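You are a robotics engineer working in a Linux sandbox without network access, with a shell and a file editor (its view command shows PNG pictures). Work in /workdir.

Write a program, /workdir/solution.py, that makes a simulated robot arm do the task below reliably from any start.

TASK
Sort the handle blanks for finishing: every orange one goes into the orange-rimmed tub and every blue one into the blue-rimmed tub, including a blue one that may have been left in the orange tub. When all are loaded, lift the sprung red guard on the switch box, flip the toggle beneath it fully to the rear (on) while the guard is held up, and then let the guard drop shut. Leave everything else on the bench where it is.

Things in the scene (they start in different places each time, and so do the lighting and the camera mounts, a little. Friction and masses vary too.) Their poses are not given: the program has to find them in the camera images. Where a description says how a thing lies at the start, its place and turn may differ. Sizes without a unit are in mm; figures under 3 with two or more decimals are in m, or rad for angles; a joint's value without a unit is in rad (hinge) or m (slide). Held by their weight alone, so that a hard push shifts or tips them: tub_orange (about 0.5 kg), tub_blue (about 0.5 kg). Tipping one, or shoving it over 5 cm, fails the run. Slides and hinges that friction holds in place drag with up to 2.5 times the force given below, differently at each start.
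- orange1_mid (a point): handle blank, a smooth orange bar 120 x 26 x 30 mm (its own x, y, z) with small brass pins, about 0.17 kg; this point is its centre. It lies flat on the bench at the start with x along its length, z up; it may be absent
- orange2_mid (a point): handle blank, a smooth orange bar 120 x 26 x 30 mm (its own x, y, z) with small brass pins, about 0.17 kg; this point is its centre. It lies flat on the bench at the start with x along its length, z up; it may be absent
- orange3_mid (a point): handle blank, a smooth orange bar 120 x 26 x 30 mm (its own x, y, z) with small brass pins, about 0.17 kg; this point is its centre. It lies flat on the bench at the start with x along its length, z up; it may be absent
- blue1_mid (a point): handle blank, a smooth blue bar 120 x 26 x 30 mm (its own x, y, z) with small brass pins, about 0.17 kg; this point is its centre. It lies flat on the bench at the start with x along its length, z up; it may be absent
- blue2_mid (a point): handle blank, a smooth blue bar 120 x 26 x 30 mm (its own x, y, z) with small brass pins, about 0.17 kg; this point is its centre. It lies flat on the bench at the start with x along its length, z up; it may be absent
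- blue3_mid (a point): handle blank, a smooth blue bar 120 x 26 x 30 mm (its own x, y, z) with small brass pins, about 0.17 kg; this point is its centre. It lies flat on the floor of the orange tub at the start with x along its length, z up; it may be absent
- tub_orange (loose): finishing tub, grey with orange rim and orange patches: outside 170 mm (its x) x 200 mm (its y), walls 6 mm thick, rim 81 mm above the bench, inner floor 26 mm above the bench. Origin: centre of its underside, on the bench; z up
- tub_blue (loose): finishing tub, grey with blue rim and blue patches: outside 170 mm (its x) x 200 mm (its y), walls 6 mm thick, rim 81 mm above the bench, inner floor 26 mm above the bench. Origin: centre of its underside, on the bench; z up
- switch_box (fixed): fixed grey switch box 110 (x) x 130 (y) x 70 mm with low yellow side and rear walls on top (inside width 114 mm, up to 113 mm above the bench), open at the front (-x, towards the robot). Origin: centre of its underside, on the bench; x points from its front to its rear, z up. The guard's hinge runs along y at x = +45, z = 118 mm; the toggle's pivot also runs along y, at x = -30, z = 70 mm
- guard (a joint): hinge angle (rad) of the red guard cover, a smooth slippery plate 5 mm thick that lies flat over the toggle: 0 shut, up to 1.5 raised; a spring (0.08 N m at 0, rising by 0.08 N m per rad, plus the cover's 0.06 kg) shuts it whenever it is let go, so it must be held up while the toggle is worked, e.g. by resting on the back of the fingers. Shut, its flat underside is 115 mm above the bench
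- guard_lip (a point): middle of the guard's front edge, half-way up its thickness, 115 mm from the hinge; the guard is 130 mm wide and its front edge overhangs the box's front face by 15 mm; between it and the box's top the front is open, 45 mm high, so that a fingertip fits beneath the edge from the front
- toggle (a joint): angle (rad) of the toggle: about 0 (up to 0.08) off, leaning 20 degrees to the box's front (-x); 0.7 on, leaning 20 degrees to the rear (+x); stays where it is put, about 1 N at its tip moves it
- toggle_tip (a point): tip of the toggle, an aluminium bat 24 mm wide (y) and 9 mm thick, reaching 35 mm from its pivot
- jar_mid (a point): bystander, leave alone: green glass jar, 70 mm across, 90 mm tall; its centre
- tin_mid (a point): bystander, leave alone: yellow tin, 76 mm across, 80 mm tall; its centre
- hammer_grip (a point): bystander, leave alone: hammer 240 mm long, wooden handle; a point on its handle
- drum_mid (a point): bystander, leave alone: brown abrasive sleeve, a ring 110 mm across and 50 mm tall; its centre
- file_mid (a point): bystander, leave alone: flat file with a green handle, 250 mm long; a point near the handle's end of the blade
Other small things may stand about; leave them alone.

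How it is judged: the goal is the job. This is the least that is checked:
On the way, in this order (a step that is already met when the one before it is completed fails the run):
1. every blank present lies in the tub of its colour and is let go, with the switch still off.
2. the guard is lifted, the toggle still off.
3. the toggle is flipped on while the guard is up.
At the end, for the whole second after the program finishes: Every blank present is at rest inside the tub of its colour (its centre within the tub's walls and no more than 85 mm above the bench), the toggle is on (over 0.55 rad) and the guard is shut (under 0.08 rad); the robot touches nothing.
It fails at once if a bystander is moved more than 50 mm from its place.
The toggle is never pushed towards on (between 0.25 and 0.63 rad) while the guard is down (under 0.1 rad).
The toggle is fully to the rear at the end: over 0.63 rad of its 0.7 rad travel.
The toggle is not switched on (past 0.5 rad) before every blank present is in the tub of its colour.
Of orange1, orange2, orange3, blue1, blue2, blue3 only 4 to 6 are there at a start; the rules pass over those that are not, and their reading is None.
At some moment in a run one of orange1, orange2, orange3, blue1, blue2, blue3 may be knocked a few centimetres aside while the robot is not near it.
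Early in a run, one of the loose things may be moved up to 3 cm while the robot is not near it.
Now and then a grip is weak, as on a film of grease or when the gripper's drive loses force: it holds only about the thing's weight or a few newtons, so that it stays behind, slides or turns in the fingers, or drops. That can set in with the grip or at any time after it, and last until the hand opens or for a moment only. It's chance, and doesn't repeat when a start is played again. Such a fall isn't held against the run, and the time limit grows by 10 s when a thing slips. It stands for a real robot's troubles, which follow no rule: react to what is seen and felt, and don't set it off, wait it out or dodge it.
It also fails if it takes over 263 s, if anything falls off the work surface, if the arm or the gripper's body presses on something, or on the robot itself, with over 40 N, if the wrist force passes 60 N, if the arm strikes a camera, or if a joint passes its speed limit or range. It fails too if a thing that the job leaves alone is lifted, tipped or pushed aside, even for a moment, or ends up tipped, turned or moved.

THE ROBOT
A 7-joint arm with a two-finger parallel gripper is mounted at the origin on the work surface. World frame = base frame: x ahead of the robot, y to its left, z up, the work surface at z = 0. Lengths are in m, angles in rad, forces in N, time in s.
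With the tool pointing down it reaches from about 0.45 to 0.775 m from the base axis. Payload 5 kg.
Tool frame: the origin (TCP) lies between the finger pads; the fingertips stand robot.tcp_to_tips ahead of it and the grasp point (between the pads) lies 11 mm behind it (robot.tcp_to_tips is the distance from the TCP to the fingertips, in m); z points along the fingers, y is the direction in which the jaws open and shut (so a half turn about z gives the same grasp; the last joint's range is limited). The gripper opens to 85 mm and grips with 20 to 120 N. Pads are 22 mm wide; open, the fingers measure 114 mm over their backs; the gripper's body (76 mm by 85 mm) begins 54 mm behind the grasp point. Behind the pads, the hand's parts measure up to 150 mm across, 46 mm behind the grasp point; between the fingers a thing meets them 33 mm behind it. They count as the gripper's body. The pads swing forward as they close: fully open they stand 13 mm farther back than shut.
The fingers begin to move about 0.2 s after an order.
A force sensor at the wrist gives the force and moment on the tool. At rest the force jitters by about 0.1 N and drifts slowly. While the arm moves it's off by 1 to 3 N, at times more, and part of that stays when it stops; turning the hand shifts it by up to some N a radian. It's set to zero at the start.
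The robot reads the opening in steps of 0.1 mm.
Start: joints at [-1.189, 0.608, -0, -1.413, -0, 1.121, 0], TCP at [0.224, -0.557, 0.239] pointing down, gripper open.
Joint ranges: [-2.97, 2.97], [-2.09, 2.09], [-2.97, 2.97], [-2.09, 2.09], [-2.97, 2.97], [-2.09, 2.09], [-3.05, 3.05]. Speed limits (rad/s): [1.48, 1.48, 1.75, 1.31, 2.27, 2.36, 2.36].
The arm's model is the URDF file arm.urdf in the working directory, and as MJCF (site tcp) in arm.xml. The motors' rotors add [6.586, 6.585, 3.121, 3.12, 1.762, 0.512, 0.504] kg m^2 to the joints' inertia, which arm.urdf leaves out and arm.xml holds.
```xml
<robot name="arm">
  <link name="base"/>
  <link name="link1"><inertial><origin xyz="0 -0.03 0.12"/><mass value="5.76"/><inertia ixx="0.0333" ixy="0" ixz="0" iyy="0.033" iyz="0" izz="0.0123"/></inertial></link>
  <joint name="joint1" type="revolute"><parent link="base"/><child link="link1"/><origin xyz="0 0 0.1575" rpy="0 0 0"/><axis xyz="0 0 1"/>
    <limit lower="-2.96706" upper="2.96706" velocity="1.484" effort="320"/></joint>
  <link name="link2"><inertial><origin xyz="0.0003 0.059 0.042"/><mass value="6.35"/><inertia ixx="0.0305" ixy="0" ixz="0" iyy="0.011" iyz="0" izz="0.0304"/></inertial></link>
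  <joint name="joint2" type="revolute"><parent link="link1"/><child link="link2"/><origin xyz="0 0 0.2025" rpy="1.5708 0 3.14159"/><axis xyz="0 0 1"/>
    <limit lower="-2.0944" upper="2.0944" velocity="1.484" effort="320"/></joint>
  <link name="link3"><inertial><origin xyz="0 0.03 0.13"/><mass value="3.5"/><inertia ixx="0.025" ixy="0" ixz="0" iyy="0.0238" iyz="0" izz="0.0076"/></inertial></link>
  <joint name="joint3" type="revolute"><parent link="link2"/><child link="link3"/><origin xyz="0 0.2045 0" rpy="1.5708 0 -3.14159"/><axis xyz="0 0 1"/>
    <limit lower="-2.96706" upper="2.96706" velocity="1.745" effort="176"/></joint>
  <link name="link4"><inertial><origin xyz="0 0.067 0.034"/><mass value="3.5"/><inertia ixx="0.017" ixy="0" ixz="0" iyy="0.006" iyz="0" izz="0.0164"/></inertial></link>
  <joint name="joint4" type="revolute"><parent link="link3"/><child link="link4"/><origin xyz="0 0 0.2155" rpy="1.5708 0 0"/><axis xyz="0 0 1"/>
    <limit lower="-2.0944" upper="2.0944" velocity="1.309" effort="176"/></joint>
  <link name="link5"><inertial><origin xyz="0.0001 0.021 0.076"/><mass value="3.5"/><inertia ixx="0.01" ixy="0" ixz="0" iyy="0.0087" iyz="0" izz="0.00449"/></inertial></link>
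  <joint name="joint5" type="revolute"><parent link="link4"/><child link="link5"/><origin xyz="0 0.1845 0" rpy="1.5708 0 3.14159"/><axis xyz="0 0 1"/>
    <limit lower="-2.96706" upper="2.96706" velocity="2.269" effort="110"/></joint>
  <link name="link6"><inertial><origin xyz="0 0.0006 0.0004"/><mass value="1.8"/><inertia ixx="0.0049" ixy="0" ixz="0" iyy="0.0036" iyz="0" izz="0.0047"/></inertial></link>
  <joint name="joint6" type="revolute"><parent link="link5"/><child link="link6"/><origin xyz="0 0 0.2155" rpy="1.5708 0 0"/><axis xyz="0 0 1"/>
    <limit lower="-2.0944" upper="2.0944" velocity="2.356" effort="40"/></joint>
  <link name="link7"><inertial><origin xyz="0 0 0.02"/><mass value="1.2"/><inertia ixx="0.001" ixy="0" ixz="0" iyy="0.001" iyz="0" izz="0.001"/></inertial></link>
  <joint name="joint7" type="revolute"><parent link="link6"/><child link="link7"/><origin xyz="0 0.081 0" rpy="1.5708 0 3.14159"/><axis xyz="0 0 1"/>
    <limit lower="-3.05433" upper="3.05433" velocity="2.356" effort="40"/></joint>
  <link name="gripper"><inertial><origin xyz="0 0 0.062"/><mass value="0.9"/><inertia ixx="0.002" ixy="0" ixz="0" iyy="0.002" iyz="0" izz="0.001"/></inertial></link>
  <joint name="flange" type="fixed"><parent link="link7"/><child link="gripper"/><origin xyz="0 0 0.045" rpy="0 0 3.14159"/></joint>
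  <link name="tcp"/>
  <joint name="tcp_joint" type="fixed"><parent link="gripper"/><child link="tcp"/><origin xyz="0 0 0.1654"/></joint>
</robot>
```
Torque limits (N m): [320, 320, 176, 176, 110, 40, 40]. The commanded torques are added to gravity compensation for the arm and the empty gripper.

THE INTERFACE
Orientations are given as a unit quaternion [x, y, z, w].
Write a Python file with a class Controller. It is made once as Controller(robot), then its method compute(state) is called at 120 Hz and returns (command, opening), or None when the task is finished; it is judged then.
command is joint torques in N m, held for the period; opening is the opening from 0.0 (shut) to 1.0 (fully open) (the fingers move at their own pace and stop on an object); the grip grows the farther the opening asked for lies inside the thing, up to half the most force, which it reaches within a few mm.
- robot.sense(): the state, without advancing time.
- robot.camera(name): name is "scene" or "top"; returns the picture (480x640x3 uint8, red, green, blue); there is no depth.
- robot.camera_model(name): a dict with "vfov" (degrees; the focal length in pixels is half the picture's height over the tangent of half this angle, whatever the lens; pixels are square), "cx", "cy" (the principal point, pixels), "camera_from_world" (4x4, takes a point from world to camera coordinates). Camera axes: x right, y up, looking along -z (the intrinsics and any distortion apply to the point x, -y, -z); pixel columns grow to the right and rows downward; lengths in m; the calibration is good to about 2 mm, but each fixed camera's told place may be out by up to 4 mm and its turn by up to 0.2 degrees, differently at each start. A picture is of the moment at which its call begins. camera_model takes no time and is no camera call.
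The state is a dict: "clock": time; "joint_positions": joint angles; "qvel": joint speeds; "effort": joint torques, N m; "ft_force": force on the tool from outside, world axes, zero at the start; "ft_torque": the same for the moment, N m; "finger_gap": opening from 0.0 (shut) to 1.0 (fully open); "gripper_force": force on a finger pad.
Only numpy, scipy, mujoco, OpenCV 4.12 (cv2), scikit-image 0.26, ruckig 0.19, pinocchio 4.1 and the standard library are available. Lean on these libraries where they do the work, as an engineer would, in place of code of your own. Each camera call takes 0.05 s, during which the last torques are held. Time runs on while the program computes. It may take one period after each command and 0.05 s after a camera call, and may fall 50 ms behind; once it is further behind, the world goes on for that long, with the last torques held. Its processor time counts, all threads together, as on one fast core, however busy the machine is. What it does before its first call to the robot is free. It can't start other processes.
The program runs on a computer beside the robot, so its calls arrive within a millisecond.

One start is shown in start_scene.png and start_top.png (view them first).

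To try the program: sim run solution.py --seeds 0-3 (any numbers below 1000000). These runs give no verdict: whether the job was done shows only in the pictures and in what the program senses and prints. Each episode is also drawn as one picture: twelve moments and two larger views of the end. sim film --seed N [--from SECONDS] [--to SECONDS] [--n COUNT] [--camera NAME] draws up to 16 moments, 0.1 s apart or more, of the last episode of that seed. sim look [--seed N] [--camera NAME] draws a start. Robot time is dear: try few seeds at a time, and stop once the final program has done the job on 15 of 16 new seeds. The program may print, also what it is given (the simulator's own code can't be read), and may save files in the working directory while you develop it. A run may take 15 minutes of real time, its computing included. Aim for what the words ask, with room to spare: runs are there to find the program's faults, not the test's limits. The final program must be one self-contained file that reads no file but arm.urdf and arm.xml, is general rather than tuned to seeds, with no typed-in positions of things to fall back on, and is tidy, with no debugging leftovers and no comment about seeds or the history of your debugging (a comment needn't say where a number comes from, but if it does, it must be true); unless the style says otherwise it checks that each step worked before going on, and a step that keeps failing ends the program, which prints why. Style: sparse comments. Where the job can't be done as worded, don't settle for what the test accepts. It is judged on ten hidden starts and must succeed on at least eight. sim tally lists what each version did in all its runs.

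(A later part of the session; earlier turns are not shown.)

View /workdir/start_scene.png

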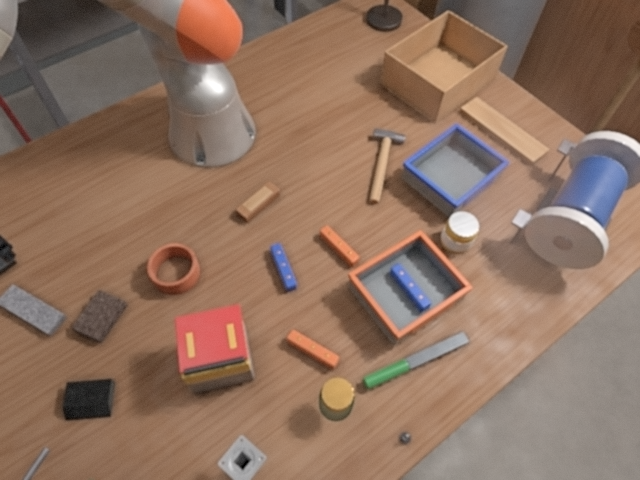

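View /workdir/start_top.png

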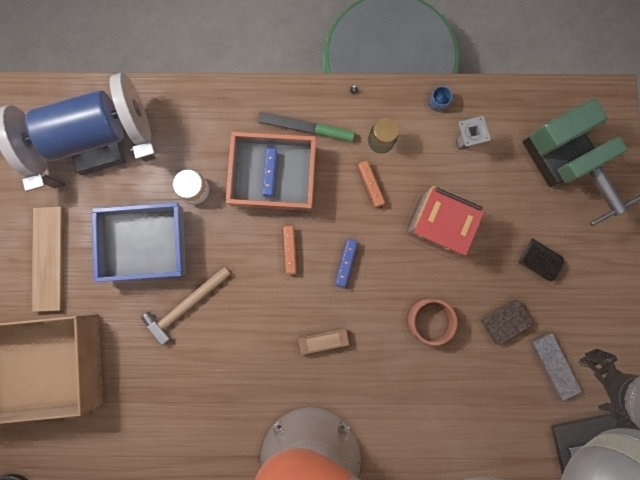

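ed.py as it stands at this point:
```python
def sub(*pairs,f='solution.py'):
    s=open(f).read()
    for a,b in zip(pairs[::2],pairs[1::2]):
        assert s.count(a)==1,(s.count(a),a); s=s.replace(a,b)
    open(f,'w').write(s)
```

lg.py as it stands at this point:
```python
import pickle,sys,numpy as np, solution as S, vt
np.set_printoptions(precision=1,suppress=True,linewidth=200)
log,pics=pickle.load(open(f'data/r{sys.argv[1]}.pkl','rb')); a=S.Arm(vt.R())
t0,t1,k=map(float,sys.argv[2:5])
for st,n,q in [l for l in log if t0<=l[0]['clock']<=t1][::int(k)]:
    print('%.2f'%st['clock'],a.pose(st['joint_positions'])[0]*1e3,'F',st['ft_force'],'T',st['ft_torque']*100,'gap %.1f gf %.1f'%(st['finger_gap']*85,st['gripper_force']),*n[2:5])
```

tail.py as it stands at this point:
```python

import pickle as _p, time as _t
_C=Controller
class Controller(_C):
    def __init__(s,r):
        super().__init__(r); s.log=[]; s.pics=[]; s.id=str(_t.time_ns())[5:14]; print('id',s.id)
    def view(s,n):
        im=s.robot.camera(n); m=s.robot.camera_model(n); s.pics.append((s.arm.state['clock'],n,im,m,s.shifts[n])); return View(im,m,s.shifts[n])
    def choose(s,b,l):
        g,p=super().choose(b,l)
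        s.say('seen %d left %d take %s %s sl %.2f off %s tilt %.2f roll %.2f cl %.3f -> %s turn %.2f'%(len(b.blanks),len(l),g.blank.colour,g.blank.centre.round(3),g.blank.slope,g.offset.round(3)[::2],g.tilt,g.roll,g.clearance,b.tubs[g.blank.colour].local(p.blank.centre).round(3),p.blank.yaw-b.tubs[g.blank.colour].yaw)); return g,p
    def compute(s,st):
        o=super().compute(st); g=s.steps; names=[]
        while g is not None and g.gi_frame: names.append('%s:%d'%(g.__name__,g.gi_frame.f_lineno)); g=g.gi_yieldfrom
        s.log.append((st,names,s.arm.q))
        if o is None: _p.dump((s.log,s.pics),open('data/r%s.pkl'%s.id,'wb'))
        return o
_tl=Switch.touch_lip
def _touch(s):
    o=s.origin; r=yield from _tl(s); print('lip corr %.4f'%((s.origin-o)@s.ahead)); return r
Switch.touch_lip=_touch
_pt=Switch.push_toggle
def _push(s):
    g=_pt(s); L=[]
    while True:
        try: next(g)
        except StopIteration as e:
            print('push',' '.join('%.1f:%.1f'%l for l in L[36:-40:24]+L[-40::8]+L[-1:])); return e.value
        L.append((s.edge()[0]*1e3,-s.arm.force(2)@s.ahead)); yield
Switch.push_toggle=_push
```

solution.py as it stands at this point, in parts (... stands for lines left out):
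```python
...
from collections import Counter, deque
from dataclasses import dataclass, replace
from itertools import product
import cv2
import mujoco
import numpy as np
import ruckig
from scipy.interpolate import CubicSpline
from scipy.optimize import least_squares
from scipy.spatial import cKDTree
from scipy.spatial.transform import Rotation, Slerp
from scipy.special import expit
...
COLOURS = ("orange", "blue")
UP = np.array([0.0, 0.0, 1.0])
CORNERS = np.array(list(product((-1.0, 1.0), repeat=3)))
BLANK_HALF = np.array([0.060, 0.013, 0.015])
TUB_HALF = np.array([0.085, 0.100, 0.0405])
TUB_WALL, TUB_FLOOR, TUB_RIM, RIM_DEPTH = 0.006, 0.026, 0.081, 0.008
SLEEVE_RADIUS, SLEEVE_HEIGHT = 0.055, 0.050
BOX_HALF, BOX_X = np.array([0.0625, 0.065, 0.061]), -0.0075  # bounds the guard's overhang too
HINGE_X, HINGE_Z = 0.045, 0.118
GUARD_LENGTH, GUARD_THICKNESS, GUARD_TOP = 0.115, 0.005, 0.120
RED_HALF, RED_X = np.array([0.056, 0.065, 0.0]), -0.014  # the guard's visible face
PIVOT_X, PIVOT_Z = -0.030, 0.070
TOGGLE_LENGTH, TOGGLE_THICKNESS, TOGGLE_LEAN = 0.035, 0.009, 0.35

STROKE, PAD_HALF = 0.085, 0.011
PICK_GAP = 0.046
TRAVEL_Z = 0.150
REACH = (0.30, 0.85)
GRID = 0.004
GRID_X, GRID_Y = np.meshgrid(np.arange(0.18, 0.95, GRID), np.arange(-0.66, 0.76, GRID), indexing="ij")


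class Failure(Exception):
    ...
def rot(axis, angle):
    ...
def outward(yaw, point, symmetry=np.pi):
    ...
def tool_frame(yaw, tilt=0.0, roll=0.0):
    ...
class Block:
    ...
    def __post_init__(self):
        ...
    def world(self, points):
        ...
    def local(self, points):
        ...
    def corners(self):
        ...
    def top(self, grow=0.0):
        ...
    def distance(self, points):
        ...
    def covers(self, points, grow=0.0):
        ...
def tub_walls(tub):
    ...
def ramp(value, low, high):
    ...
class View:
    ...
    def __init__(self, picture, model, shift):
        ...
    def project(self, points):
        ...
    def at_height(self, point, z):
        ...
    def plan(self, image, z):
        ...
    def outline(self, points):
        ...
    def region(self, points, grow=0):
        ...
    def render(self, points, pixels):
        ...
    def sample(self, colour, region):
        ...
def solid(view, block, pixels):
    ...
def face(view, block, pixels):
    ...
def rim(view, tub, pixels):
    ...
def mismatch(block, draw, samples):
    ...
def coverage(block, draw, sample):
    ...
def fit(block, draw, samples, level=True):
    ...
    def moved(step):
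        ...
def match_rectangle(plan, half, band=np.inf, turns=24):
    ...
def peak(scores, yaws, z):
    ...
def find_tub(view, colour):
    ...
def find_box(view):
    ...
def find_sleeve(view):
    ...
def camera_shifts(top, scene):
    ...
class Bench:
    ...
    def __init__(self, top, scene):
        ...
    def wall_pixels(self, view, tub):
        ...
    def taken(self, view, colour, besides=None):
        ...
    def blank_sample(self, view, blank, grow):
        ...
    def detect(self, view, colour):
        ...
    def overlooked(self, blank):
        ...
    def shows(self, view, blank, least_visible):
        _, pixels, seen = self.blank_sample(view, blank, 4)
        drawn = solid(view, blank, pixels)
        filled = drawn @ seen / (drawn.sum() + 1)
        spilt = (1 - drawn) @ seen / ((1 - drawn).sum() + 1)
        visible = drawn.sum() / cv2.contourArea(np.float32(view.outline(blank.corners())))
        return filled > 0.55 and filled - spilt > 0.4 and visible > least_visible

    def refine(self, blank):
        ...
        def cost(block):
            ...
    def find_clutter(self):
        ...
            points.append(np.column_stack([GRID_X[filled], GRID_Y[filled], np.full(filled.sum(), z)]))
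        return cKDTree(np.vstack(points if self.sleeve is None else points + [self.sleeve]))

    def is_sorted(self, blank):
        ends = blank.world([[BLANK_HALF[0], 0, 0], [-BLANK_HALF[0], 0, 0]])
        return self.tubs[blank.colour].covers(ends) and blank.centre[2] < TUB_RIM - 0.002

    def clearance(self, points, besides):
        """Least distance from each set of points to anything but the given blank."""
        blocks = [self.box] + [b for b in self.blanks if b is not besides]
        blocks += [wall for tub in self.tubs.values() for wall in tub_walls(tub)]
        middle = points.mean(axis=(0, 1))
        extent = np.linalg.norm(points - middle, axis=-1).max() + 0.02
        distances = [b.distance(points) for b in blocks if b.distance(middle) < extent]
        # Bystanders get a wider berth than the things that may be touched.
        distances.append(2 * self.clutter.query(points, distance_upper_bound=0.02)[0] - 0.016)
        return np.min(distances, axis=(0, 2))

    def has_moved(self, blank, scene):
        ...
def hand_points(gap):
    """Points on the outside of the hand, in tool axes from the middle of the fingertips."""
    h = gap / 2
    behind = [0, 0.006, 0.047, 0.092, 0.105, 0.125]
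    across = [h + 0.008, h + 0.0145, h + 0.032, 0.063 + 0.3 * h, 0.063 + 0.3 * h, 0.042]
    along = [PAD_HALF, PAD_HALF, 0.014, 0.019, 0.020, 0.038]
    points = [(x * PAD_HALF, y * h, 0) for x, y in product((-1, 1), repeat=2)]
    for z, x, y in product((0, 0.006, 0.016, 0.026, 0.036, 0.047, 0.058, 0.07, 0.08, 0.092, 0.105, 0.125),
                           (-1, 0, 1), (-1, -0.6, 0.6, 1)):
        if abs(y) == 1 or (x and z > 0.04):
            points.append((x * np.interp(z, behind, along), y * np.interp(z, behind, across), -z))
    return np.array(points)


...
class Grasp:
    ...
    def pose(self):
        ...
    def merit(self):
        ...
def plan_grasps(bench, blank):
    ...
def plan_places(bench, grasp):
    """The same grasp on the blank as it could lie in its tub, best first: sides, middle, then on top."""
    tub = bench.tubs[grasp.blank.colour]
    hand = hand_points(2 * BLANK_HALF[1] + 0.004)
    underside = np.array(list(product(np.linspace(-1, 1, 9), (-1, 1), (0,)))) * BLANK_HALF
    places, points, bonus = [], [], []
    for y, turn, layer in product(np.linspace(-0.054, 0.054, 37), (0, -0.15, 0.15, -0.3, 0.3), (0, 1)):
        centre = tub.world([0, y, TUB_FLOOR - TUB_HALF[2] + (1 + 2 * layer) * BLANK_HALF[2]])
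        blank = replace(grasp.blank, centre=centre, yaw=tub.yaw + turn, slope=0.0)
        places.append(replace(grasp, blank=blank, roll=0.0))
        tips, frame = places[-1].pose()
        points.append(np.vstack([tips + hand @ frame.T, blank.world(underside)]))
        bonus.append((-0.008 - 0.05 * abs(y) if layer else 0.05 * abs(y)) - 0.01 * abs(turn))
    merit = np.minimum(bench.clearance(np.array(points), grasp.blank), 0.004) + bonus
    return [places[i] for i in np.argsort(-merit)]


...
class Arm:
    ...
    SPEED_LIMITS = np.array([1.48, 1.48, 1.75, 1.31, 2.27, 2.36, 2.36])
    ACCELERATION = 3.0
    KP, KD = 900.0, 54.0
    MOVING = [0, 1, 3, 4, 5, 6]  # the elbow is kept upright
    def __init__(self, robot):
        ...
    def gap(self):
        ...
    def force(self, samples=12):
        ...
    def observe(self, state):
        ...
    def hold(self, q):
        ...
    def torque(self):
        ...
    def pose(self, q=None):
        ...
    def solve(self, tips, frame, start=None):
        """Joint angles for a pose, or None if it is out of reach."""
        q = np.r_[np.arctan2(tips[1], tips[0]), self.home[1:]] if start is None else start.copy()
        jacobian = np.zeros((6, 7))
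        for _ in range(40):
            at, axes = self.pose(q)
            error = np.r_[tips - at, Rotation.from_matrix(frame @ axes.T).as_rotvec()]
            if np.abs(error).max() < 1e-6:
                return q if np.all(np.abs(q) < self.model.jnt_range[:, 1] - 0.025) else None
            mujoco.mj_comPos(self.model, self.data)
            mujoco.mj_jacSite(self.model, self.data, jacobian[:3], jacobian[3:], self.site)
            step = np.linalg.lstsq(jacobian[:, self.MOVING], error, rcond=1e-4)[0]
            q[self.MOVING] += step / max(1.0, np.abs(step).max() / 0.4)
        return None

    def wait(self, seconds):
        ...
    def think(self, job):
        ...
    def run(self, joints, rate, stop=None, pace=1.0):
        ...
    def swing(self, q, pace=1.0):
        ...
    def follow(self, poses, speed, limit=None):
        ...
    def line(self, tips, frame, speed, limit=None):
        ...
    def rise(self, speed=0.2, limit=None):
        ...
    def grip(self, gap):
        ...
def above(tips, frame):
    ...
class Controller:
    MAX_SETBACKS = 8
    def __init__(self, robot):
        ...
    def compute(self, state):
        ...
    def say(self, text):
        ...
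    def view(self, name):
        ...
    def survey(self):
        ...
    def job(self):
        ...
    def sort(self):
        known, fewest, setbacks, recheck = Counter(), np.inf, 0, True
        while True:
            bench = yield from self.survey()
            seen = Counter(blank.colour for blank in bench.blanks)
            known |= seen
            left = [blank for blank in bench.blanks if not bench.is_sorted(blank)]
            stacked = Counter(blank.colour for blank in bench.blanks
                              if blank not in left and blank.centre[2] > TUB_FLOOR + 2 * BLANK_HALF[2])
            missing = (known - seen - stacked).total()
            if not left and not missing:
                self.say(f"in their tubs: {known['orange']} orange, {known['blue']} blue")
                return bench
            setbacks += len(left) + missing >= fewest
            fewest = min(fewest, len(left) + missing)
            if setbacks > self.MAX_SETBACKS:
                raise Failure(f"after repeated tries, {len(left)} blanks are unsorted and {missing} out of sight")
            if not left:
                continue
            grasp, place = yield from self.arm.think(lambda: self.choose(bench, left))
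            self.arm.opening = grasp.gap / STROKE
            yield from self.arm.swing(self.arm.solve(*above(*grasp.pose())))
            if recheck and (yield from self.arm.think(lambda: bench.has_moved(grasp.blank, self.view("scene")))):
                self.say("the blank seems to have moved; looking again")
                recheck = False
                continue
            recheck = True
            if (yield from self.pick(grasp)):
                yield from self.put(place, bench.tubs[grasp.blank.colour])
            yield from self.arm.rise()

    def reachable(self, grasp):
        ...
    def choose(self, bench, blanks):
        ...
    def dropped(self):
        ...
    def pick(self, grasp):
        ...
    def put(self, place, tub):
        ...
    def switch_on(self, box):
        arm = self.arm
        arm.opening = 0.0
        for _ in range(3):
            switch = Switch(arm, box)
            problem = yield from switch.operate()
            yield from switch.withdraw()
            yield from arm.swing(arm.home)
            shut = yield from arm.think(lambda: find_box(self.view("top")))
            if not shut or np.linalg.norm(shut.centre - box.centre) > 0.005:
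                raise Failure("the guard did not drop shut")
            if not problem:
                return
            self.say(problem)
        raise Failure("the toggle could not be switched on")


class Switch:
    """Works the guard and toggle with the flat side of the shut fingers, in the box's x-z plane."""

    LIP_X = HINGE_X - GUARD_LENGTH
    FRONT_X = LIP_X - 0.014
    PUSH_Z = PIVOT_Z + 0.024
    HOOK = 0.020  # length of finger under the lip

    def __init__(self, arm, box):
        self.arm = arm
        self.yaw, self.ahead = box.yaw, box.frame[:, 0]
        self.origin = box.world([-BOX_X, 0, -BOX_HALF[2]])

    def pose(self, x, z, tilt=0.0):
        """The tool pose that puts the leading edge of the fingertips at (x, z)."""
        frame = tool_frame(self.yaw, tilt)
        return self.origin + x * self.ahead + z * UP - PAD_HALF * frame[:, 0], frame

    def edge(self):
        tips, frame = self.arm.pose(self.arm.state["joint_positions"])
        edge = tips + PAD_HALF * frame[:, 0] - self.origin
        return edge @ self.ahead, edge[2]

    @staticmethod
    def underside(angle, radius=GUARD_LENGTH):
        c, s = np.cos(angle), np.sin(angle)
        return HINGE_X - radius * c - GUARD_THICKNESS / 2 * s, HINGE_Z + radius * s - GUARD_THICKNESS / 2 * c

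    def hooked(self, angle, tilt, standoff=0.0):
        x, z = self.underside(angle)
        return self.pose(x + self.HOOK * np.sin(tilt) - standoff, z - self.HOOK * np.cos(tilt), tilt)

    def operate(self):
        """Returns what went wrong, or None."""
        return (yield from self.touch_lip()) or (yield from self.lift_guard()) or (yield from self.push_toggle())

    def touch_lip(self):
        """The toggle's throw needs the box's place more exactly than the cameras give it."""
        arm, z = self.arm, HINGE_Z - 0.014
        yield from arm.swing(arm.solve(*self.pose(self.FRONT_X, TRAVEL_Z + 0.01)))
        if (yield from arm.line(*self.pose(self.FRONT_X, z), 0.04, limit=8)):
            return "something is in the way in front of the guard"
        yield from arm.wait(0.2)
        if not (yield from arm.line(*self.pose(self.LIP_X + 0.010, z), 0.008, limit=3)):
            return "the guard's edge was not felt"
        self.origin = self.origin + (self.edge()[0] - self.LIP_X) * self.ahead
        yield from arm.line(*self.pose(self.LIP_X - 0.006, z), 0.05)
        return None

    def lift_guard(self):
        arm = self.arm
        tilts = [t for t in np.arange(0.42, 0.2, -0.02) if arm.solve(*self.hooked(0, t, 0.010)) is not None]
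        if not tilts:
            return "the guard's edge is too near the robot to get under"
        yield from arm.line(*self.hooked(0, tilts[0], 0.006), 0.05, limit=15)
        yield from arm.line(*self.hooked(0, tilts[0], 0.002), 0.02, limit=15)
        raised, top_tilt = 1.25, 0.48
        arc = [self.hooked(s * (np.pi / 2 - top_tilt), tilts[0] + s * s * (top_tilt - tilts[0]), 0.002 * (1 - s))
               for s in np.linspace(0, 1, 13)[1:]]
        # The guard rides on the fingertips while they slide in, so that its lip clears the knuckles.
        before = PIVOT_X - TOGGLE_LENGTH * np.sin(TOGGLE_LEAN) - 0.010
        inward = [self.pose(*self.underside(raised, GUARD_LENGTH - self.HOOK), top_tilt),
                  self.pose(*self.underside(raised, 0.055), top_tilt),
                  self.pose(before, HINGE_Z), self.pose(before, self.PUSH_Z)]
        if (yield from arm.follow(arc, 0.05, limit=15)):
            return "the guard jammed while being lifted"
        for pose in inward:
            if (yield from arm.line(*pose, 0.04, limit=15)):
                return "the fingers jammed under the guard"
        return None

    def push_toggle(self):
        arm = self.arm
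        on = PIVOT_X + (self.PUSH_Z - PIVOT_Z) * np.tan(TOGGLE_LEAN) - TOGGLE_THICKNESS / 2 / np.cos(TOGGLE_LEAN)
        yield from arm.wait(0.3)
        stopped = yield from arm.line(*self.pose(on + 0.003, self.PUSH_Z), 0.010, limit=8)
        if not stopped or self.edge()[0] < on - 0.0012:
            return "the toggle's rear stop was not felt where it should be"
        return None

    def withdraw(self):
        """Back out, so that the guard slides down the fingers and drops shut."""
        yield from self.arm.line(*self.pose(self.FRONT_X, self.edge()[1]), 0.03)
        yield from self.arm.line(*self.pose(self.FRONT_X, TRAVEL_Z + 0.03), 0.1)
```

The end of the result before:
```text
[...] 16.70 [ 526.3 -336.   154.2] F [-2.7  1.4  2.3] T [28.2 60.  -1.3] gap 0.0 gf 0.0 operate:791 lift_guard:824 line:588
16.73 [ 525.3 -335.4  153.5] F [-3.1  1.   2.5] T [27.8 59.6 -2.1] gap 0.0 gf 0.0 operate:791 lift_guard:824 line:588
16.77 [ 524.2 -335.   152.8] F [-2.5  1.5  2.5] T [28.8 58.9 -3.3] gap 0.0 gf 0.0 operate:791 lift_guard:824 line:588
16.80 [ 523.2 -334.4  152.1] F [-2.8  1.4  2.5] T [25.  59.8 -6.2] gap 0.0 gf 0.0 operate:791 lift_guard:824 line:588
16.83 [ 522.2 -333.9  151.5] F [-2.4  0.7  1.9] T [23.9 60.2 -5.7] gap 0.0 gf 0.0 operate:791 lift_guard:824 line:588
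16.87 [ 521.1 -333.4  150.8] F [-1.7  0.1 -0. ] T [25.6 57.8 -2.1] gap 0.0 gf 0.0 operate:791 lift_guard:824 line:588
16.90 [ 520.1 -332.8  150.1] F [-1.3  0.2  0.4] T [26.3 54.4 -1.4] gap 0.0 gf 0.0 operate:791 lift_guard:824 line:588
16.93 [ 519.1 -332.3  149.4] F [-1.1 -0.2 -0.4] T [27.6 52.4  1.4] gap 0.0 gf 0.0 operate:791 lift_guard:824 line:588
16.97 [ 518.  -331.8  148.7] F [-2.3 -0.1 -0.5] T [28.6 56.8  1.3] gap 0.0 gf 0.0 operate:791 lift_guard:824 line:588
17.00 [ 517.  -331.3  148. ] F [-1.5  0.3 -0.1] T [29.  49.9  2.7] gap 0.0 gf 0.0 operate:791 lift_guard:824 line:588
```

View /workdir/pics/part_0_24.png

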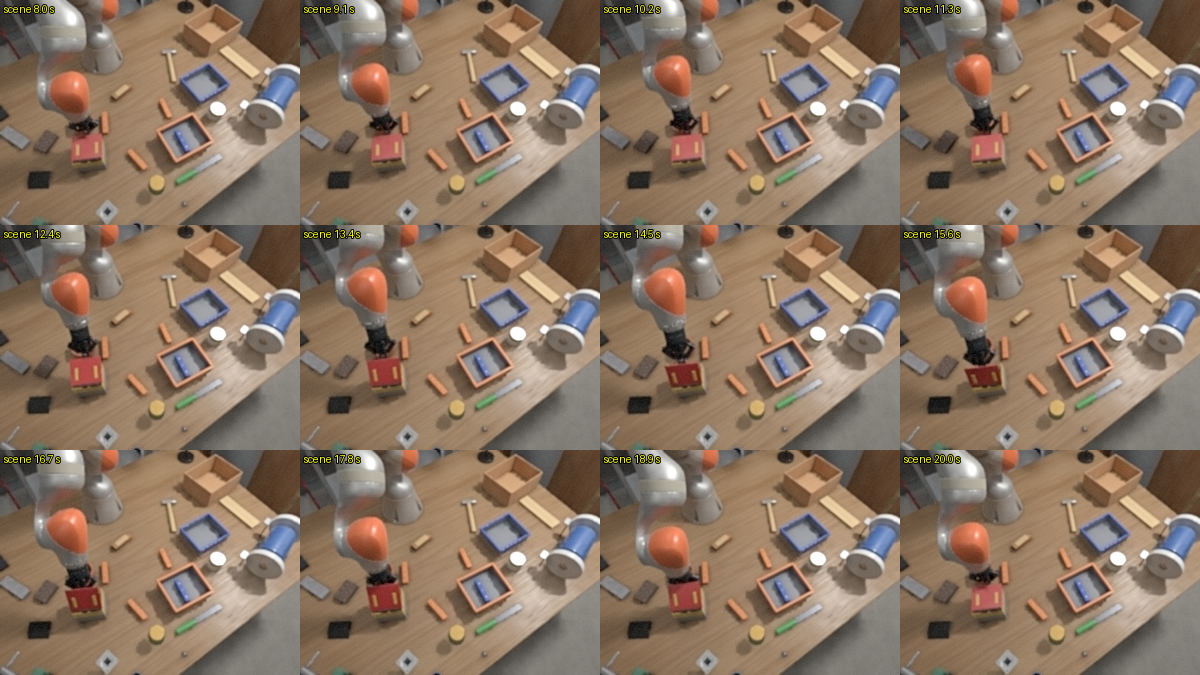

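```bash
cd /workdir; python - <<'E'
from ed import sub
s=open('solution.py').read()
s=s[:s.index('class Switch:')]+'''class Switch:
    """Works the guard and the toggle with the shut fingers, in the box's x-z plane."""

    LIP_X = HINGE_X - GUARD_LENGTH
    CLEAR_X = LIP_X - 0.024
    PUSH_Z = PIVOT_Z + 0.020

    def __init__(self, arm, box):
        self.arm = arm
        self.yaw, self.ahead = box.yaw, box.frame[:, 0]
        self.origin = box.world([-BOX_X, 0, -BOX_HALF[2]])

    def point(self, x, z):
        return self.origin + x * self.ahead + z * UP

    def side_at(self, x, z, tilt=0.0):
        """The fingers' flat side leads, and ends at (x, z). Tilting in the arm's plane spares the wrist."""
        point = self.point(x, z)
        bearing = np.arctan2(point[1], point[0])
        frame = tool_frame(bearing, tilt / np.cos(bearing - self.yaw)) @ rot("z", bearing - self.yaw)
        return point - PAD_HALF * frame[:, 0], frame

    def back_at(self, x, z):
        """A finger's back leads, and ends at (x, z)."""
        return self.point(x - FINGER_THICKNESS, z), tool_frame(self.yaw + np.pi / 2)

    def tips(self):
        tips = self.arm.pose(self.arm.state["joint_positions"])[0] - self.origin
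        return tips @ self.ahead, tips[2]

    @staticmethod
    def underside(angle, radius=GUARD_LENGTH):
        c, s = np.cos(angle), np.sin(angle)
        return HINGE_X - radius * c - GUARD_THICKNESS / 2 * s, HINGE_Z + radius * s - GUARD_THICKNESS / 2 * c

    def hooked(self, angle, tilt, length, standoff=0.001):
        """The given length of finger reaches under the lip of the guard at the given angle."""
        x, z = self.underside(angle)
        return self.side_at(x + length * np.sin(tilt) - standoff, z - length * np.cos(tilt), tilt)

    def operate(self):
        """Returns what went wrong, or None."""
        return (yield from self.touch_lip()) or (yield from self.lift_guard()) or (yield from self.push_toggle())

    def touch_lip(self):
        """The toggle's throw needs the box's place more exactly than the cameras give it."""
        arm, x, z = self.arm, self.LIP_X - 0.014, HINGE_Z - 0.014
        yield from arm.swing(arm.solve(*self.side_at(x, TRAVEL_Z + 0.01)))
        if (yield from arm.line(*self.side_at(x, z), 0.04, limit=8)):
            return "something is in the way in front of the guard"
        yield from arm.wait(0.2)
        if not (yield from arm.line(*self.side_at(self.LIP_X + 0.012, z), 0.008, limit=3)):
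            return "the guard's edge was not felt"
        self.origin = self.origin + (self.tips()[0] + PAD_HALF - self.LIP_X) * self.ahead
        yield from arm.line(*self.side_at(self.LIP_X - 0.006, z), 0.05)
        return None

    def lift_guard(self):
        arm = self.arm
        deep, shallow, last_tilt, raised = 0.027, 0.014, 0.48, 1.28
        tilt = next((t for t in np.arange(last_tilt, 0.2, -0.02)
                     if arm.solve(*self.hooked(0, t, deep, 0.008)) is not None), None)
        if tilt is None:
            return "the guard's edge is too near the robot to get under"
        for standoff in (0.006, 0.001):
            if (yield from arm.line(*self.hooked(0, tilt, deep, standoff), 0.02, limit=15)):
                return "the fingers did not get under the guard's edge"
        # Drawing the fingers out a little as they rise makes friction help the lift.
        arc = [self.hooked(s * (np.pi / 2 - last_tilt), tilt + s * s * (last_tilt - tilt),
                           shallow + (1 - s) ** 2 * (deep - shallow)) for s in np.linspace(0, 1, 13)[1:]]
        if (yield from arm.follow(arc, 0.05, limit=15)):
            return "the guard jammed while being lifted"
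        # The guard rides on the fingertips while they slide in, so that its lip clears the steps in the
        # linkage; a quarter turn then rests it on a knuckle. A guard that had dropped would block this path.
        before = PIVOT_X - TOGGLE_LENGTH * np.sin(TOGGLE_LEAN) - TOGGLE_THICKNESS
        for pose in (self.side_at(*self.underside(raised, GUARD_LENGTH - shallow), last_tilt),
                     self.side_at(*self.underside(raised, 0.046), last_tilt),
                     self.side_at(-0.034, 0.131), self.back_at(-0.036, 0.125),
                     self.back_at(before, 0.115), self.back_at(before, self.PUSH_Z)):
            if (yield from arm.line(*pose, 0.04, limit=15)):
                return "the fingers were blocked on their way under the guard"
        return None

    def push_toggle(self):
        arm = self.arm
        height = self.PUSH_Z + FINGER_STEP - PIVOT_Z
        on = PIVOT_X + height * np.tan(TOGGLE_LEAN) - TOGGLE_THICKNESS / 2 / np.cos(TOGGLE_LEAN)
        yield from arm.wait(0.3)
        stopped = yield from arm.line(*self.back_at(on + 0.006, self.PUSH_Z), 0.010, limit=8)
        if not stopped or self.tips()[0] + FINGER_THICKNESS < on - 0.001:
            return "the toggle's rear stop was not felt where it should be"
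        return None

    def withdraw(self):
        """Back out, so that the guard slides down the fingers and drops shut."""
        frame = self.arm.pose()[1]
        yield from self.arm.line(self.point(self.CLEAR_X - FINGER_THICKNESS, self.tips()[1]),
                                 tool_frame(np.arctan2(frame[1, 0], frame[0, 0])), 0.03, limit=25)
        yield from self.arm.rise(0.1)
'''
open('solution.py','w').write(s)
sub('''STROKE, PAD_HALF = 0.085, 0.011
''','''STROKE, PAD_HALF = 0.085, 0.011
FINGER_THICKNESS, FINGER_STEP = 0.0145, 0.006  # only the thinner pad reaches beyond the step
''',
'''behind = [0, 0.006,''','''behind = [0, FINGER_STEP,''','h + 0.0145,','h + FINGER_THICKNESS,',
'''                return q if np.all(np.abs(q) < self.model.jnt_range[:, 1] - 0.025) else None''',
'''                straight_wrist = start is None and q[5] < 0.12
                return None if straight_wrist or np.any(np.abs(q) > self.model.jnt_range[:, 1] - 0.025) else q''',
'''    underside = np.array(list(product(np.linspace(-1, 1, 9), (-1, 1), (0,)))) * BLANK_HALF''','''    section = np.array(list(product(np.linspace(-1, 1, 9), np.linspace(-1, 1, 5), (0,)))) * BLANK_HALF''',
'blank.world(underside)','blank.world(section)',
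'(-0.008 - 0.05 * abs(y) if layer else 0.05 * abs(y))','(-0.011 - 0.03 * abs(y) if layer else 0.03 * abs(y))',
'''        return filled > 0.55 and filled - spilt > 0.4 and visible > least_visible''','''        return filled > 0.55 and filled - spilt > 0.25 and visible > least_visible''',
'''    def clearance(self''','''    def is_heaped(self, colour):
        """Whether the tub shows signs of blanks hiding each other."""
        tub = self.tubs[colour]
        if any(tub.covers(b.centre) and b.centre[2] > TUB_FLOOR + 2 * BLANK_HALF[2] for b in self.blanks):
            return True
        return any(view.masks[colour][view.region(tub.top()) & ~self.taken(view, colour)].sum() > 100
                   for view in self.views)

    def clearance(self''',
'''            stacked = Counter(blank.colour for blank in bench.blanks
                              if blank not in left and blank.centre[2] > TUB_FLOOR + 2 * BLANK_HALF[2])
            missing = (known - seen - stacked).total()
''','''            missing = sum(count for colour, count in (known - seen).items() if not bench.is_heaped(colour))
''')
sub('s.edge()[0]*1e3','(s.tips()[0]+FINGER_THICKNESS)*1e3',f='tail.py')
E
cat > mksw.sh <<'X'
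(cat solution.py tail.py; cat <<'E'
def _s(s): return (yield from s.survey())
Controller.sort=_s
E
) > sw.py; sed -i 's/for _ in range(3):/for _ in range(1):/' sw.py
X
sh mksw.sh; sim run sw.py --seeds 24 | tee o.txt; python lg.py $(awk '/ id /{print $2}' o.txt) 8 30 24 | cut -c1-150; sim film --seed 24 --from 13 --to 28 --n 16 --camera scene
```

```text
seed 24: ran (30.57 s, 1.68 s of it while the program computed)
  peaks (forces smoothed over 0.04 s; joint_speed as a share of its limit): {'wrist_N': 8.34, 'joint_speed': 0.75}
  printed:
    id 183216644
    lip corr 0.0012
    push -51.5:1.7 -50.0:1.8 -48.0:1.8 -46.1:1.8 -44.3:4.7 -42.7:5.5 -40.6:4.9 -38.5:4.8 -36.5:4.5 -34.5:4.4 -32.5:4.6 -30.5:4.5 -28.4:4.8 -26.5:4.5 -25.1:4.6 -24.4:4.5 -23.8:4.7 -23.1:4.8 -22.5:5.1 -22.3:8.9
      29.2 s  done: blanks sorted, toggle on, guard shut
seed 24 drawn, picture: /workdir/pics/film_13_24.png
1 run
8.00 [ 450.2 -297.7  104. ] F [ 0.3 -0.2 -0.1] T [ 1.3 -2.1  1. ] gap 0.0 gf 0.0 operate:807 lift_guard:830 line:598
8.20 [ 450.7 -297.9  103. ] F [ 0.9 -0.6  0.2] T [0.8 0.  0.1] gap 0.0 gf 0.0 operate:807 lift_guard:830 line:598
8.40 [ 452.4 -298.8   99.9] F [-0.1 -0.4 -0.1] T [ 2.6  8.8 -0.2] gap 0.0 gf 0.0 operate:807 lift_guard:830 line:598
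8.60 [ 454.3 -299.8   96.5] F [-0.2  0.4  0. ] T [10.9 15.9 -0.8] gap 0.0 gf 0.0 operate:807 lift_guard:830 line:598
8.80 [ 456.1 -300.7   93. ] F [0.6 0.1 0.2] T [14.  21.7  0.1] gap 0.0 gf 0.0 operate:807 lift_guard:830 line:598
9.00 [ 458.  -301.6   89.6] F [-0.1  0.6 -0.1] T [21.1 29.3  0.7] gap 0.0 gf 0.0 operate:807 lift_guard:830 line:598
9.20 [ 459.5 -302.4   86.9] F [-0.   0.5 -0.4] T [23.6 36.6  1.2] gap 0.0 gf 0.0 operate:807 lift_guard:830 line:598
9.40 [ 459.8 -302.6   86.4] F [ 0.1 -0.1  0.1] T [22.4 35.1  0.5] gap 0.0 gf 0.0 operate:807 lift_guard:830 line:598
9.60 [ 462.  -303.7   86.4] F [-0.1 -0.1  0.3] T [22.6 34.5  0.9] gap 0.0 gf 0.0 operate:807 lift_guard:830 line:598
9.80 [ 464.2 -304.9   86.3] F [-0.1 -0.2 -0. ] T [21.5 36.4  0.1] gap 0.0 gf 0.0 operate:807 lift_guard:835 follow:592
10.00 [ 463.8 -304.6   92.1] F [-0.2  1.2 -1.2] T [35.  56.2  0.1] gap 0.0 gf 0.6 operate:807 lift_guard:835 follow:592
10.20 [ 463.6 -304.5  102.9] F [-1.2  0.8 -0.6] T [37.4 55.8 -0.6] gap 0.0 gf 0.6 operate:807 lift_guard:835 follow:592
10.40 [ 464.3 -304.8  113.5] F [-0.9  0.5 -1.3] T [33.3 55.1  0.3] gap 0.0 gf 0.6 operate:807 lift_guard:835 follow:592
10.60 [ 465.7 -305.5  123.9] F [-1.1  0.3 -1.1] T [35.5 59.7  1. ] gap 0.0 gf 0.6 operate:807 lift_guard:835 follow:592
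10.80 [ 467.8 -306.6  134. ] F [-0.2  0.2 -1.2] T [34.  58.8 -2.1] gap 0.0 gf 0.6 operate:807 lift_guard:835 follow:592
11.00 [ 470.6 -308.   143.6] F [-0.7  1.1 -1.5] T [37.2 58.5 -0.8] gap 0.0 gf 0.6 operate:807 lift_guard:835 follow:592
11.20 [ 474.  -309.7  152.8] F [-1.1  0.8 -0.9] T [36.9 59.3 -1.5] gap 0.0 gf 0.6 operate:807 lift_guard:835 follow:592
11.40 [ 478.  -311.8  161.6] F [-1.2  0.6 -1.4] T [36.7 61.9 -0.2] gap 0.0 gf 0.6 operate:807 lift_guard:835 follow:592
11.60 [ 482.7 -314.1  169.7] F [-0.7  0.6 -0.8] T [39.8 60.4  1.3] gap 0.0 gf 0.7 operate:807 lift_guard:835 follow:592
11.80 [ 488.  -316.8  177.4] F [-0.7  0.1 -1.7] T [40.7 63.7  0.8] gap 0.0 gf 0.7 operate:807 lift_guard:835 follow:592
12.00 [ 493.8 -319.7  184.2] F [-1.   0.2 -1.8] T [37.8 64.3 -3.2] gap 0.0 gf 0.7 operate:807 lift_guard:835 follow:592
12.20 [ 500.1 -322.9  190.5] F [-1.   0.2 -1.6] T [41.7 67.6 -2.1] gap 0.0 gf 0.7 operate:807 lift_guard:835 follow:592
12.40 [ 506.9 -326.3  196.1] F [-1.5  1.2 -1.3] T [46.9 68.1  2.6] gap 0.0 gf 0.8 operate:807 lift_guard:835 follow:592
12.60 [ 513.7 -329.8  200.7] F [-0.7  1.1 -0.8] T [46.7 66.9  1.8] gap 0.0 gf 0.8 operate:807 lift_guard:835 follow:592
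12.80 [ 514.8 -330.4  201.3] F [-1.9  1.3 -0.7] T [48.8 75.9  0.9] gap -0.0 gf 0.8 operate:807 lift_guard:844 line:598
13.00 [ 520.9 -333.4  204.1] F [-2.   1.1 -0.4] T [44.8 75.9 -0.1] gap 0.0 gf 0.9 operate:807 lift_guard:844 line:598
13.20 [ 527.4 -336.7  207.1] F [-1.3  1.2 -0.7] T [53.5 74.1  3.2] gap -0.0 gf 0.9 operate:807 lift_guard:844 line:598
13.40 [ 530.9 -338.4  208.6] F [-1.2  0.6 -1.4] T [50.  79.2 -0.3] gap 0.0 gf 0.9 operate:807 lift_guard:844 line:598
13.60 [ 532.2 -339.1  204.3] F [-2.5  1.   0.2] T [42.1 76.4 -1.3] gap 0.0 gf 1.0 operate:807 lift_guard:844 line:598
13.80 [ 534.2 -340.1  196.7] F [-1.9  0.6  0.9] T [42.5 78.8 -4. ] gap 0.0 gf 1.1 operate:807 lift_guard:844 line:598
14.00 [ 536.3 -341.1  189. ] F [-2.6  0.8  0.7] T [45.9 83.4 -3.3] gap 0.0 gf 1.2 operate:807 lift_guard:844 line:598
14.20 [ 538.2 -342.1  181.3] F [-2.4  1.5  0.6] T [47.9 87.7 -3.5] gap 0.0 gf 1.3 operate:807 lift_guard:844 line:598
14.40 [ 540.2 -343.2  173.6] F [-2.   1.9  0.7] T [54.5 91.5 -2.4] gap 0.0 gf 1.4 operate:807 lift_guard:844 line:598
14.60 [ 542.2 -344.2  165.8] F [-3.2  1.8  0.1] T [ 56.6 100.6  -2.7] gap 0.0 gf 1.6 operate:807 lift_guard:844 line:598
14.80 [ 544.2 -345.1  158.1] F [-3.8  2.2 -0.3] T [ 60.1 109.   -2.9] gap -0.0 gf 1.9 operate:807 lift_guard:844 line:598
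15.00 [ 544.7 -345.4  155.8] F [-3.8  1.9  0.5] T [ 57.4 111.6  -5.7] gap -0.0 gf 2.0 operate:807 lift_guard:844 line:598
15.20 [ 541.9 -343.9  154.6] F [-1.   0.8  0.1] T [43.1 60.3 -1.6] gap -0.0 gf 0.0 operate:807 lift_guard:844 line:598
15.40 [ 535.5 -340.7  151.9] F [-1.1  0.4 -0.5] T [35.3 57.2 -3.2] gap 0.0 gf 0.0 operate:807 lift_guard:844 line:598
15.60 [ 528.8 -337.4  149. ] F [-0.6  0.7 -0.2] T [32.9 49.5 -2.4] gap 0.0 gf 0.0 operate:807 lift_guard:844 line:598
15.80 [ 522.2 -334.   146.1] F [-1.3  1.2  0.5] T [30.3 46.4 -0. ] gap 0.0 gf 0.0 operate:807 lift_guard:844 line:598
16.00 [ 515.6 -330.6  143.2] F [-1.3  0.6 -0. ] T [26.1 43.8  1.2] gap 0.0 gf 0.0 operate:807 lift_guard:844 line:598
16.20 [ 508.9 -327.2  140.3] F [-1.4  1.  -0.3] T [26.1 38.8  2.1] gap 0.0 gf 0.0 operate:807 lift_guard:844 line:598
16.40 [ 502.2 -323.9  137.4] F [-1.3  1.3  0.4] T [24.1 35.5  0.9] gap 0.0 gf 0.0 operate:807 lift_guard:844 line:598
16.60 [ 495.6 -320.5  134.5] F [-1.8  0.5  0.6] T [19.4 32.9  0.7] gap 0.0 gf 0.0 operate:807 lift_guard:844 line:598
16.80 [ 489.2 -317.3  131.7] F [-2.2  1.1  0.4] T [16.3 28.8  3.3] gap 0.0 gf 0.0 operate:807 lift_guard:844 line:598
17.00 [ 487.4 -316.4  131. ] F [-2.1  1.1  0.3] T [17.3 28.3  1.2] gap 0.0 gf 0.0 operate:807 lift_guard:844 line:598
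17.20 [ 487.3 -316.4  130.9] F [-2.1  0.3  0.3] T [ 6.1 33.4 -3.9] gap 0.0 gf 0.0 operate:807 lift_guard:844 line:598
17.40 [ 486.9 -316.3  130.5] F [-2.5  0.4 -0.4] T [ 7.1 31.5 -2.9] gap 0.0 gf 0.0 operate:807 lift_guard:844 line:598
17.60 [ 486.2 -315.9  129.6] F [-2.3  0.2  1.3] T [ -0.4  36.  -18.7] gap 0.0 gf 0.0 operate:807 lift_guard:844 line:598
17.80 [ 485.2 -315.4  128.3] F [-0.9  0.7 -0.6] T [  8.6  22.3 -10.4] gap -0.0 gf 0.0 operate:807 lift_guard:844 line:598
18.00 [ 484.1 -314.8  127. ] F [-1.2  0.1 -0. ] T [ 4.8 26.  -6.6] gap -0.0 gf 0.0 operate:807 lift_guard:844 line:598
18.20 [ 483.2 -314.4  125.8] F [-2.   0.9 -0.7] T [ 5.7 25.1 -4.5] gap -0.0 gf 0.0 operate:807 lift_guard:844 line:598
18.40 [ 482.6 -314.1  125.1] F [-1.9  0.4 -0.9] T [ 5.8 25.4  1.8] gap -0.0 gf 0.0 operate:807 lift_guard:844 line:598
18.60 [ 482.4 -314.   124.9] F [-1.2  0.7 -0.5] T [ 5.9 25.6 -1.9] gap -0.0 gf 0.0 operate:807 lift_guard:844 line:598
18.80 [ 482.  -313.8  124.6] F [-0.3  0.7  0.5] T [10.3 16.7  4.5] gap -0.0 gf 0.0 operate:807 lift_guard:844 line:598
19.00 [ 476.5 -310.9  120.5] F [-1.1  0.8 -0.4] T [13.3 23.5  1.8] gap -0.0 gf 0.0 operate:807 lift_guard:844 line:598
19.20 [ 470.6 -307.9  116. ] F [-0.8  1.  -0. ] T [ 9.6 23.6  3.8] gap -0.0 gf 0.0 operate:807 lift_guard:844 line:598
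19.40 [ 469.1 -307.2  114.8] F [-0.9  0.2  0.8] T [ 7.1 21.   2.8] gap -0.0 gf 0.0 operate:807 lift_guard:844 line:598
19.60 [ 469.  -307.2  107.8] F [-0.5  1.1 -0.8] T [12.7 22.4  3.4] gap -0.0 gf 0.0 operate:807 lift_guard:844 line:598
19.80 [ 469.  -307.1   99.8] F [-1.6  0.7 -0.9] T [12.  26.6  2.6] gap -0.0 gf 0.0 operate:807 lift_guard:844 line:598
20.00 [ 469.1 -307.1   91.8] F [-1.6  0.2 -1. ] T [13.3 30.1  3.1] gap -0.0 gf 0.0 operate:807 lift_guard:844 line:598
20.20 [ 469.  -307.1   89.9] F [-1.2  0.7 -0.9] T [13.3 27.8  2.4] gap -0.0 gf 0.0 operate:807 _push:892
20.40 [ 469.  -307.1   89.9] F [-1.4  0.5 -0.7] T [10.3 28.3  1.6] gap -0.0 gf 0.0 operate:807 _push:892
20.60 [ 470.1 -307.6   89.9] F [-1.8  1.  -1.2] T [15.1 30.6  0.5] gap -0.0 gf 0.0 operate:807 _push:892
20.80 [ 471.8 -308.6   89.9] F [-1.5  1.1 -0.6] T [16.8 28.1  1.3] gap -0.0 gf 0.0 operate:807 _push:892
21.00 [ 473.6 -309.5   89.9] F [-1.5  0.8 -0.6] T [14.3 30.3  3.3] gap -0.0 gf 0.0 operate:807 _push:892
21.20 [ 475.3 -310.3   89.9] F [-3.5  2.1 -0.4] T [35.3 70.4  1.3] gap -0.0 gf 1.1 operate:807 _push:892
21.40 [ 476.6 -310.9   89.9] F [-4.6  2.5  2.2] T [43.  87.3  1.4] gap -0.0 gf 1.7 operate:807 _push:892
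21.60 [ 478.4 -311.9   89.9] F [-4.7  2.3  1.8] T [38.6 83.6  2.1] gap -0.0 gf 1.4 operate:807 _push:892
21.80 [ 480.3 -312.8   89.9] F [-3.9  2.2  2.2] T [36.2 73.8  1.2] gap -0.0 gf 1.3 operate:807 _push:892
22.00 [ 482.1 -313.7   89.9] F [-4.2  2.5  1.6] T [39.2 72.3  1.4] gap -0.0 gf 1.1 operate:807 _push:892
22.20 [ 483.9 -314.6   89.9] F [-4.   2.4  1.6] T [36.2 67.6  0.5] gap -0.0 gf 1.0 operate:807 _push:892
22.40 [ 485.7 -315.6   89.9] F [-3.9  2.2  1.4] T [30.  69.8  1.7] gap -0.0 gf 1.0 operate:807 _push:892
22.60 [ 487.5 -316.4   89.9] F [-4.   2.6  2. ] T [38.7 66.3  2. ] gap -0.0 gf 1.1 operate:807 _push:892
22.80 [ 489.3 -317.4   89.9] F [-3.6  2.4  1.5] T [35.4 63.2  1.8] gap -0.0 gf 1.0 operate:807 _push:892
23.00 [ 491.1 -318.2   89.9] F [-4.   2.7  0.9] T [36.8 67.5  4.7] gap -0.0 gf 0.9 operate:807 _push:892
23.20 [ 492.7 -319.    89.7] F [-4.1  2.6 -0.9] T [39.6 73.4  2.5] gap -0.0 gf 0.8 operate:807 _push:892
23.40 [ 494.5 -320.    89.8] F [-4.5  2.1 -0.7] T [35.3 74.6  2.2] gap -0.0 gf 0.8 operate:807 _push:892
23.60 [ 494.1 -319.7   89.5] F [-1.2  0.8 -1.3] T [15.8 33.7  0.9] gap -0.0 gf 0.0 withdraw:861 line:598 follow:592
23.80 [ 489.1 -317.2   89.5] F [-1.6  1.  -2.2] T [16.5 35.8  3.3] gap -0.0 gf 0.0 withdraw:861 line:598 follow:592
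24.00 [ 483.8 -314.5   89.5] F [-1.2  0.9 -2. ] T [15.4 33.7  1.4] gap -0.0 gf 0.0 withdraw:861 line:598 follow:592
24.20 [ 478.4 -311.9   89.5] F [-1.1  0.4 -2. ] T [13.1 31.   1.9] gap -0.0 gf 0.0 withdraw:861 line:598 follow:592
24.40 [ 473.1 -309.2   89.5] F [-0.8  0.4 -1.3] T [12.9 27.1  3.3] gap -0.0 gf 0.0 withdraw:861 line:598 follow:592
24.60 [ 467.7 -306.5   89.5] F [-0.8  0.7 -1.5] T [12.2 23.3  3.8] gap -0.0 gf 0.0 withdraw:861 line:598 follow:592
24.80 [ 462.5 -303.8   89.6] F [-1.   0.1 -1.5] T [ 9.7 23.8  2.3] gap -0.0 gf 0.0 withdraw:861 line:598 follow:592
25.00 [ 457.1 -301.1   89.6] F [-0.7  0.1 -1.5] T [ 9.4 20.2  2.8] gap -0.0 gf 0.0 withdraw:861 line:598 follow:592
25.20 [ 451.8 -298.4   89.5] F [-0.2  0.3 -2. ] T [ 8.3 17.3  3.3] gap -0.0 gf 0.0 withdraw:861 line:598 follow:592
25.40 [ 446.5 -295.7   89.6] F [-0.1  0.5 -2.1] T [ 9.8 14.5  0.7] gap -0.0 gf 0.0 withdraw:861 line:598 follow:592
25.60 [ 441.1 -293.1   89.6] F [-0.1 -0.2 -1.5] T [ 6.8 15.6  2.1] gap -0.0 gf 0.0 withdraw:861 line:598 follow:592
25.80 [ 435.8 -290.4   89.6] F [ 0.   0.6 -1.2] T [ 6.9 11.7  2.6] gap -0.0 gf 0.0 withdraw:861 line:598 follow:592
26.00 [ 431.  -288.    89.6] F [-0.8  1.  -1.4] T [ 9.8 19.1  0.4] gap -0.0 gf 0.0 withdraw:861 line:598 follow:592
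26.20 [ 430.8 -287.9   91.4] F [-0.6 -0.1 -3.2] T [ 6.1 14.2  2.9] gap -0.0 gf 0.0 withdraw:863 rise:601 line:598
26.40 [ 430.9 -288.   109.3] F [ 0.4 -0.2 -0.9] T [ 1.1 -0.1  0.4] gap 0.0 gf 0.0 withdraw:863 rise:601 line:598
26.60 [ 431.  -288.   129.3] F [-0.1  0.9  0.5] T [ 0.1 -1.5  1.8] gap 0.0 gf 0.0 withdraw:863 rise:601 line:598
26.80 [ 431.  -288.1  147.7] F [0.9 0.2 1.4] T [ 1.9 -1.1  1.8] gap 0.0 gf 0.0 withdraw:863 rise:601 line:598
27.00 [ 431.  -288.1  150.1] F [0.4 0.5 0.1] T [ 2.8 -1.   0.8] gap 0.0 gf 0.0 swing:580 run:573
27.20 [ 428.6 -295.8  151.8] F [ 0.4  1.7 -0.4] T [ 7.4 -2.5  3.1] gap 0.0 gf 0.0 swing:580 run:573
27.40 [ 418.4 -324.1  158.5] F [0.3 1.3 1.3] T [ 5.6 -4.   1.6] gap 0.0 gf 0.0 swing:580 run:573
27.60 [ 395.5 -373.1  170.8] F [ 0.8  1.7 -0. ] T [ 1.  -2.8  0.6] gap 0.0 gf 0.0 swing:580 run:573
27.80 [ 357.7 -432.3  187.1] F [0.6 0.5 1.2] T [ 0.2 -1.4 -0.8] gap 0.0 gf 0.0 swing:580 run:573
28.00 [ 310.1 -487.3  204.2] F [ 0.3 -0.9  0.2] T [-2.9 -3.3 -0.4] gap 0.0 gf 0.0 swing:580 run:573
28.20 [ 264.  -527.9  218.8] F [-0.2 -1.5  0.4] T [-4.9  4.5 -1.2] gap 0.0 gf 0.0 swing:580 run:573
28.40 [ 234.1 -549.6  227.8] F [-1.5 -0.1  0.8] T [-3.4  4.7 -0.4] gap 0.0 gf 0.0 swing:580 run:573
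28.60 [ 223.8 -556.4  230.8] F [-0.2 -0.3 -0. ] T [-2.3  3.4 -1.3] gap 0.0 gf 0.0 swing:580 run:573
28.80 [ 223.4 -556.6  230.9] F [ 0.4  0.6 -0.1] T [-0.7 -1.8 -3. ] gap 0.0 gf 0.0 think:542 wait:538
29.00 [ 223.5 -556.5  230.8] F [ 0.2  0.5 -0.2] T [-0.7 -0.2 -2.2] gap 0.0 gf 0.0 think:542 wait:538
picture: /workdir/pics/part_1_24.png
```

View /workdir/pics/part_1_24.png

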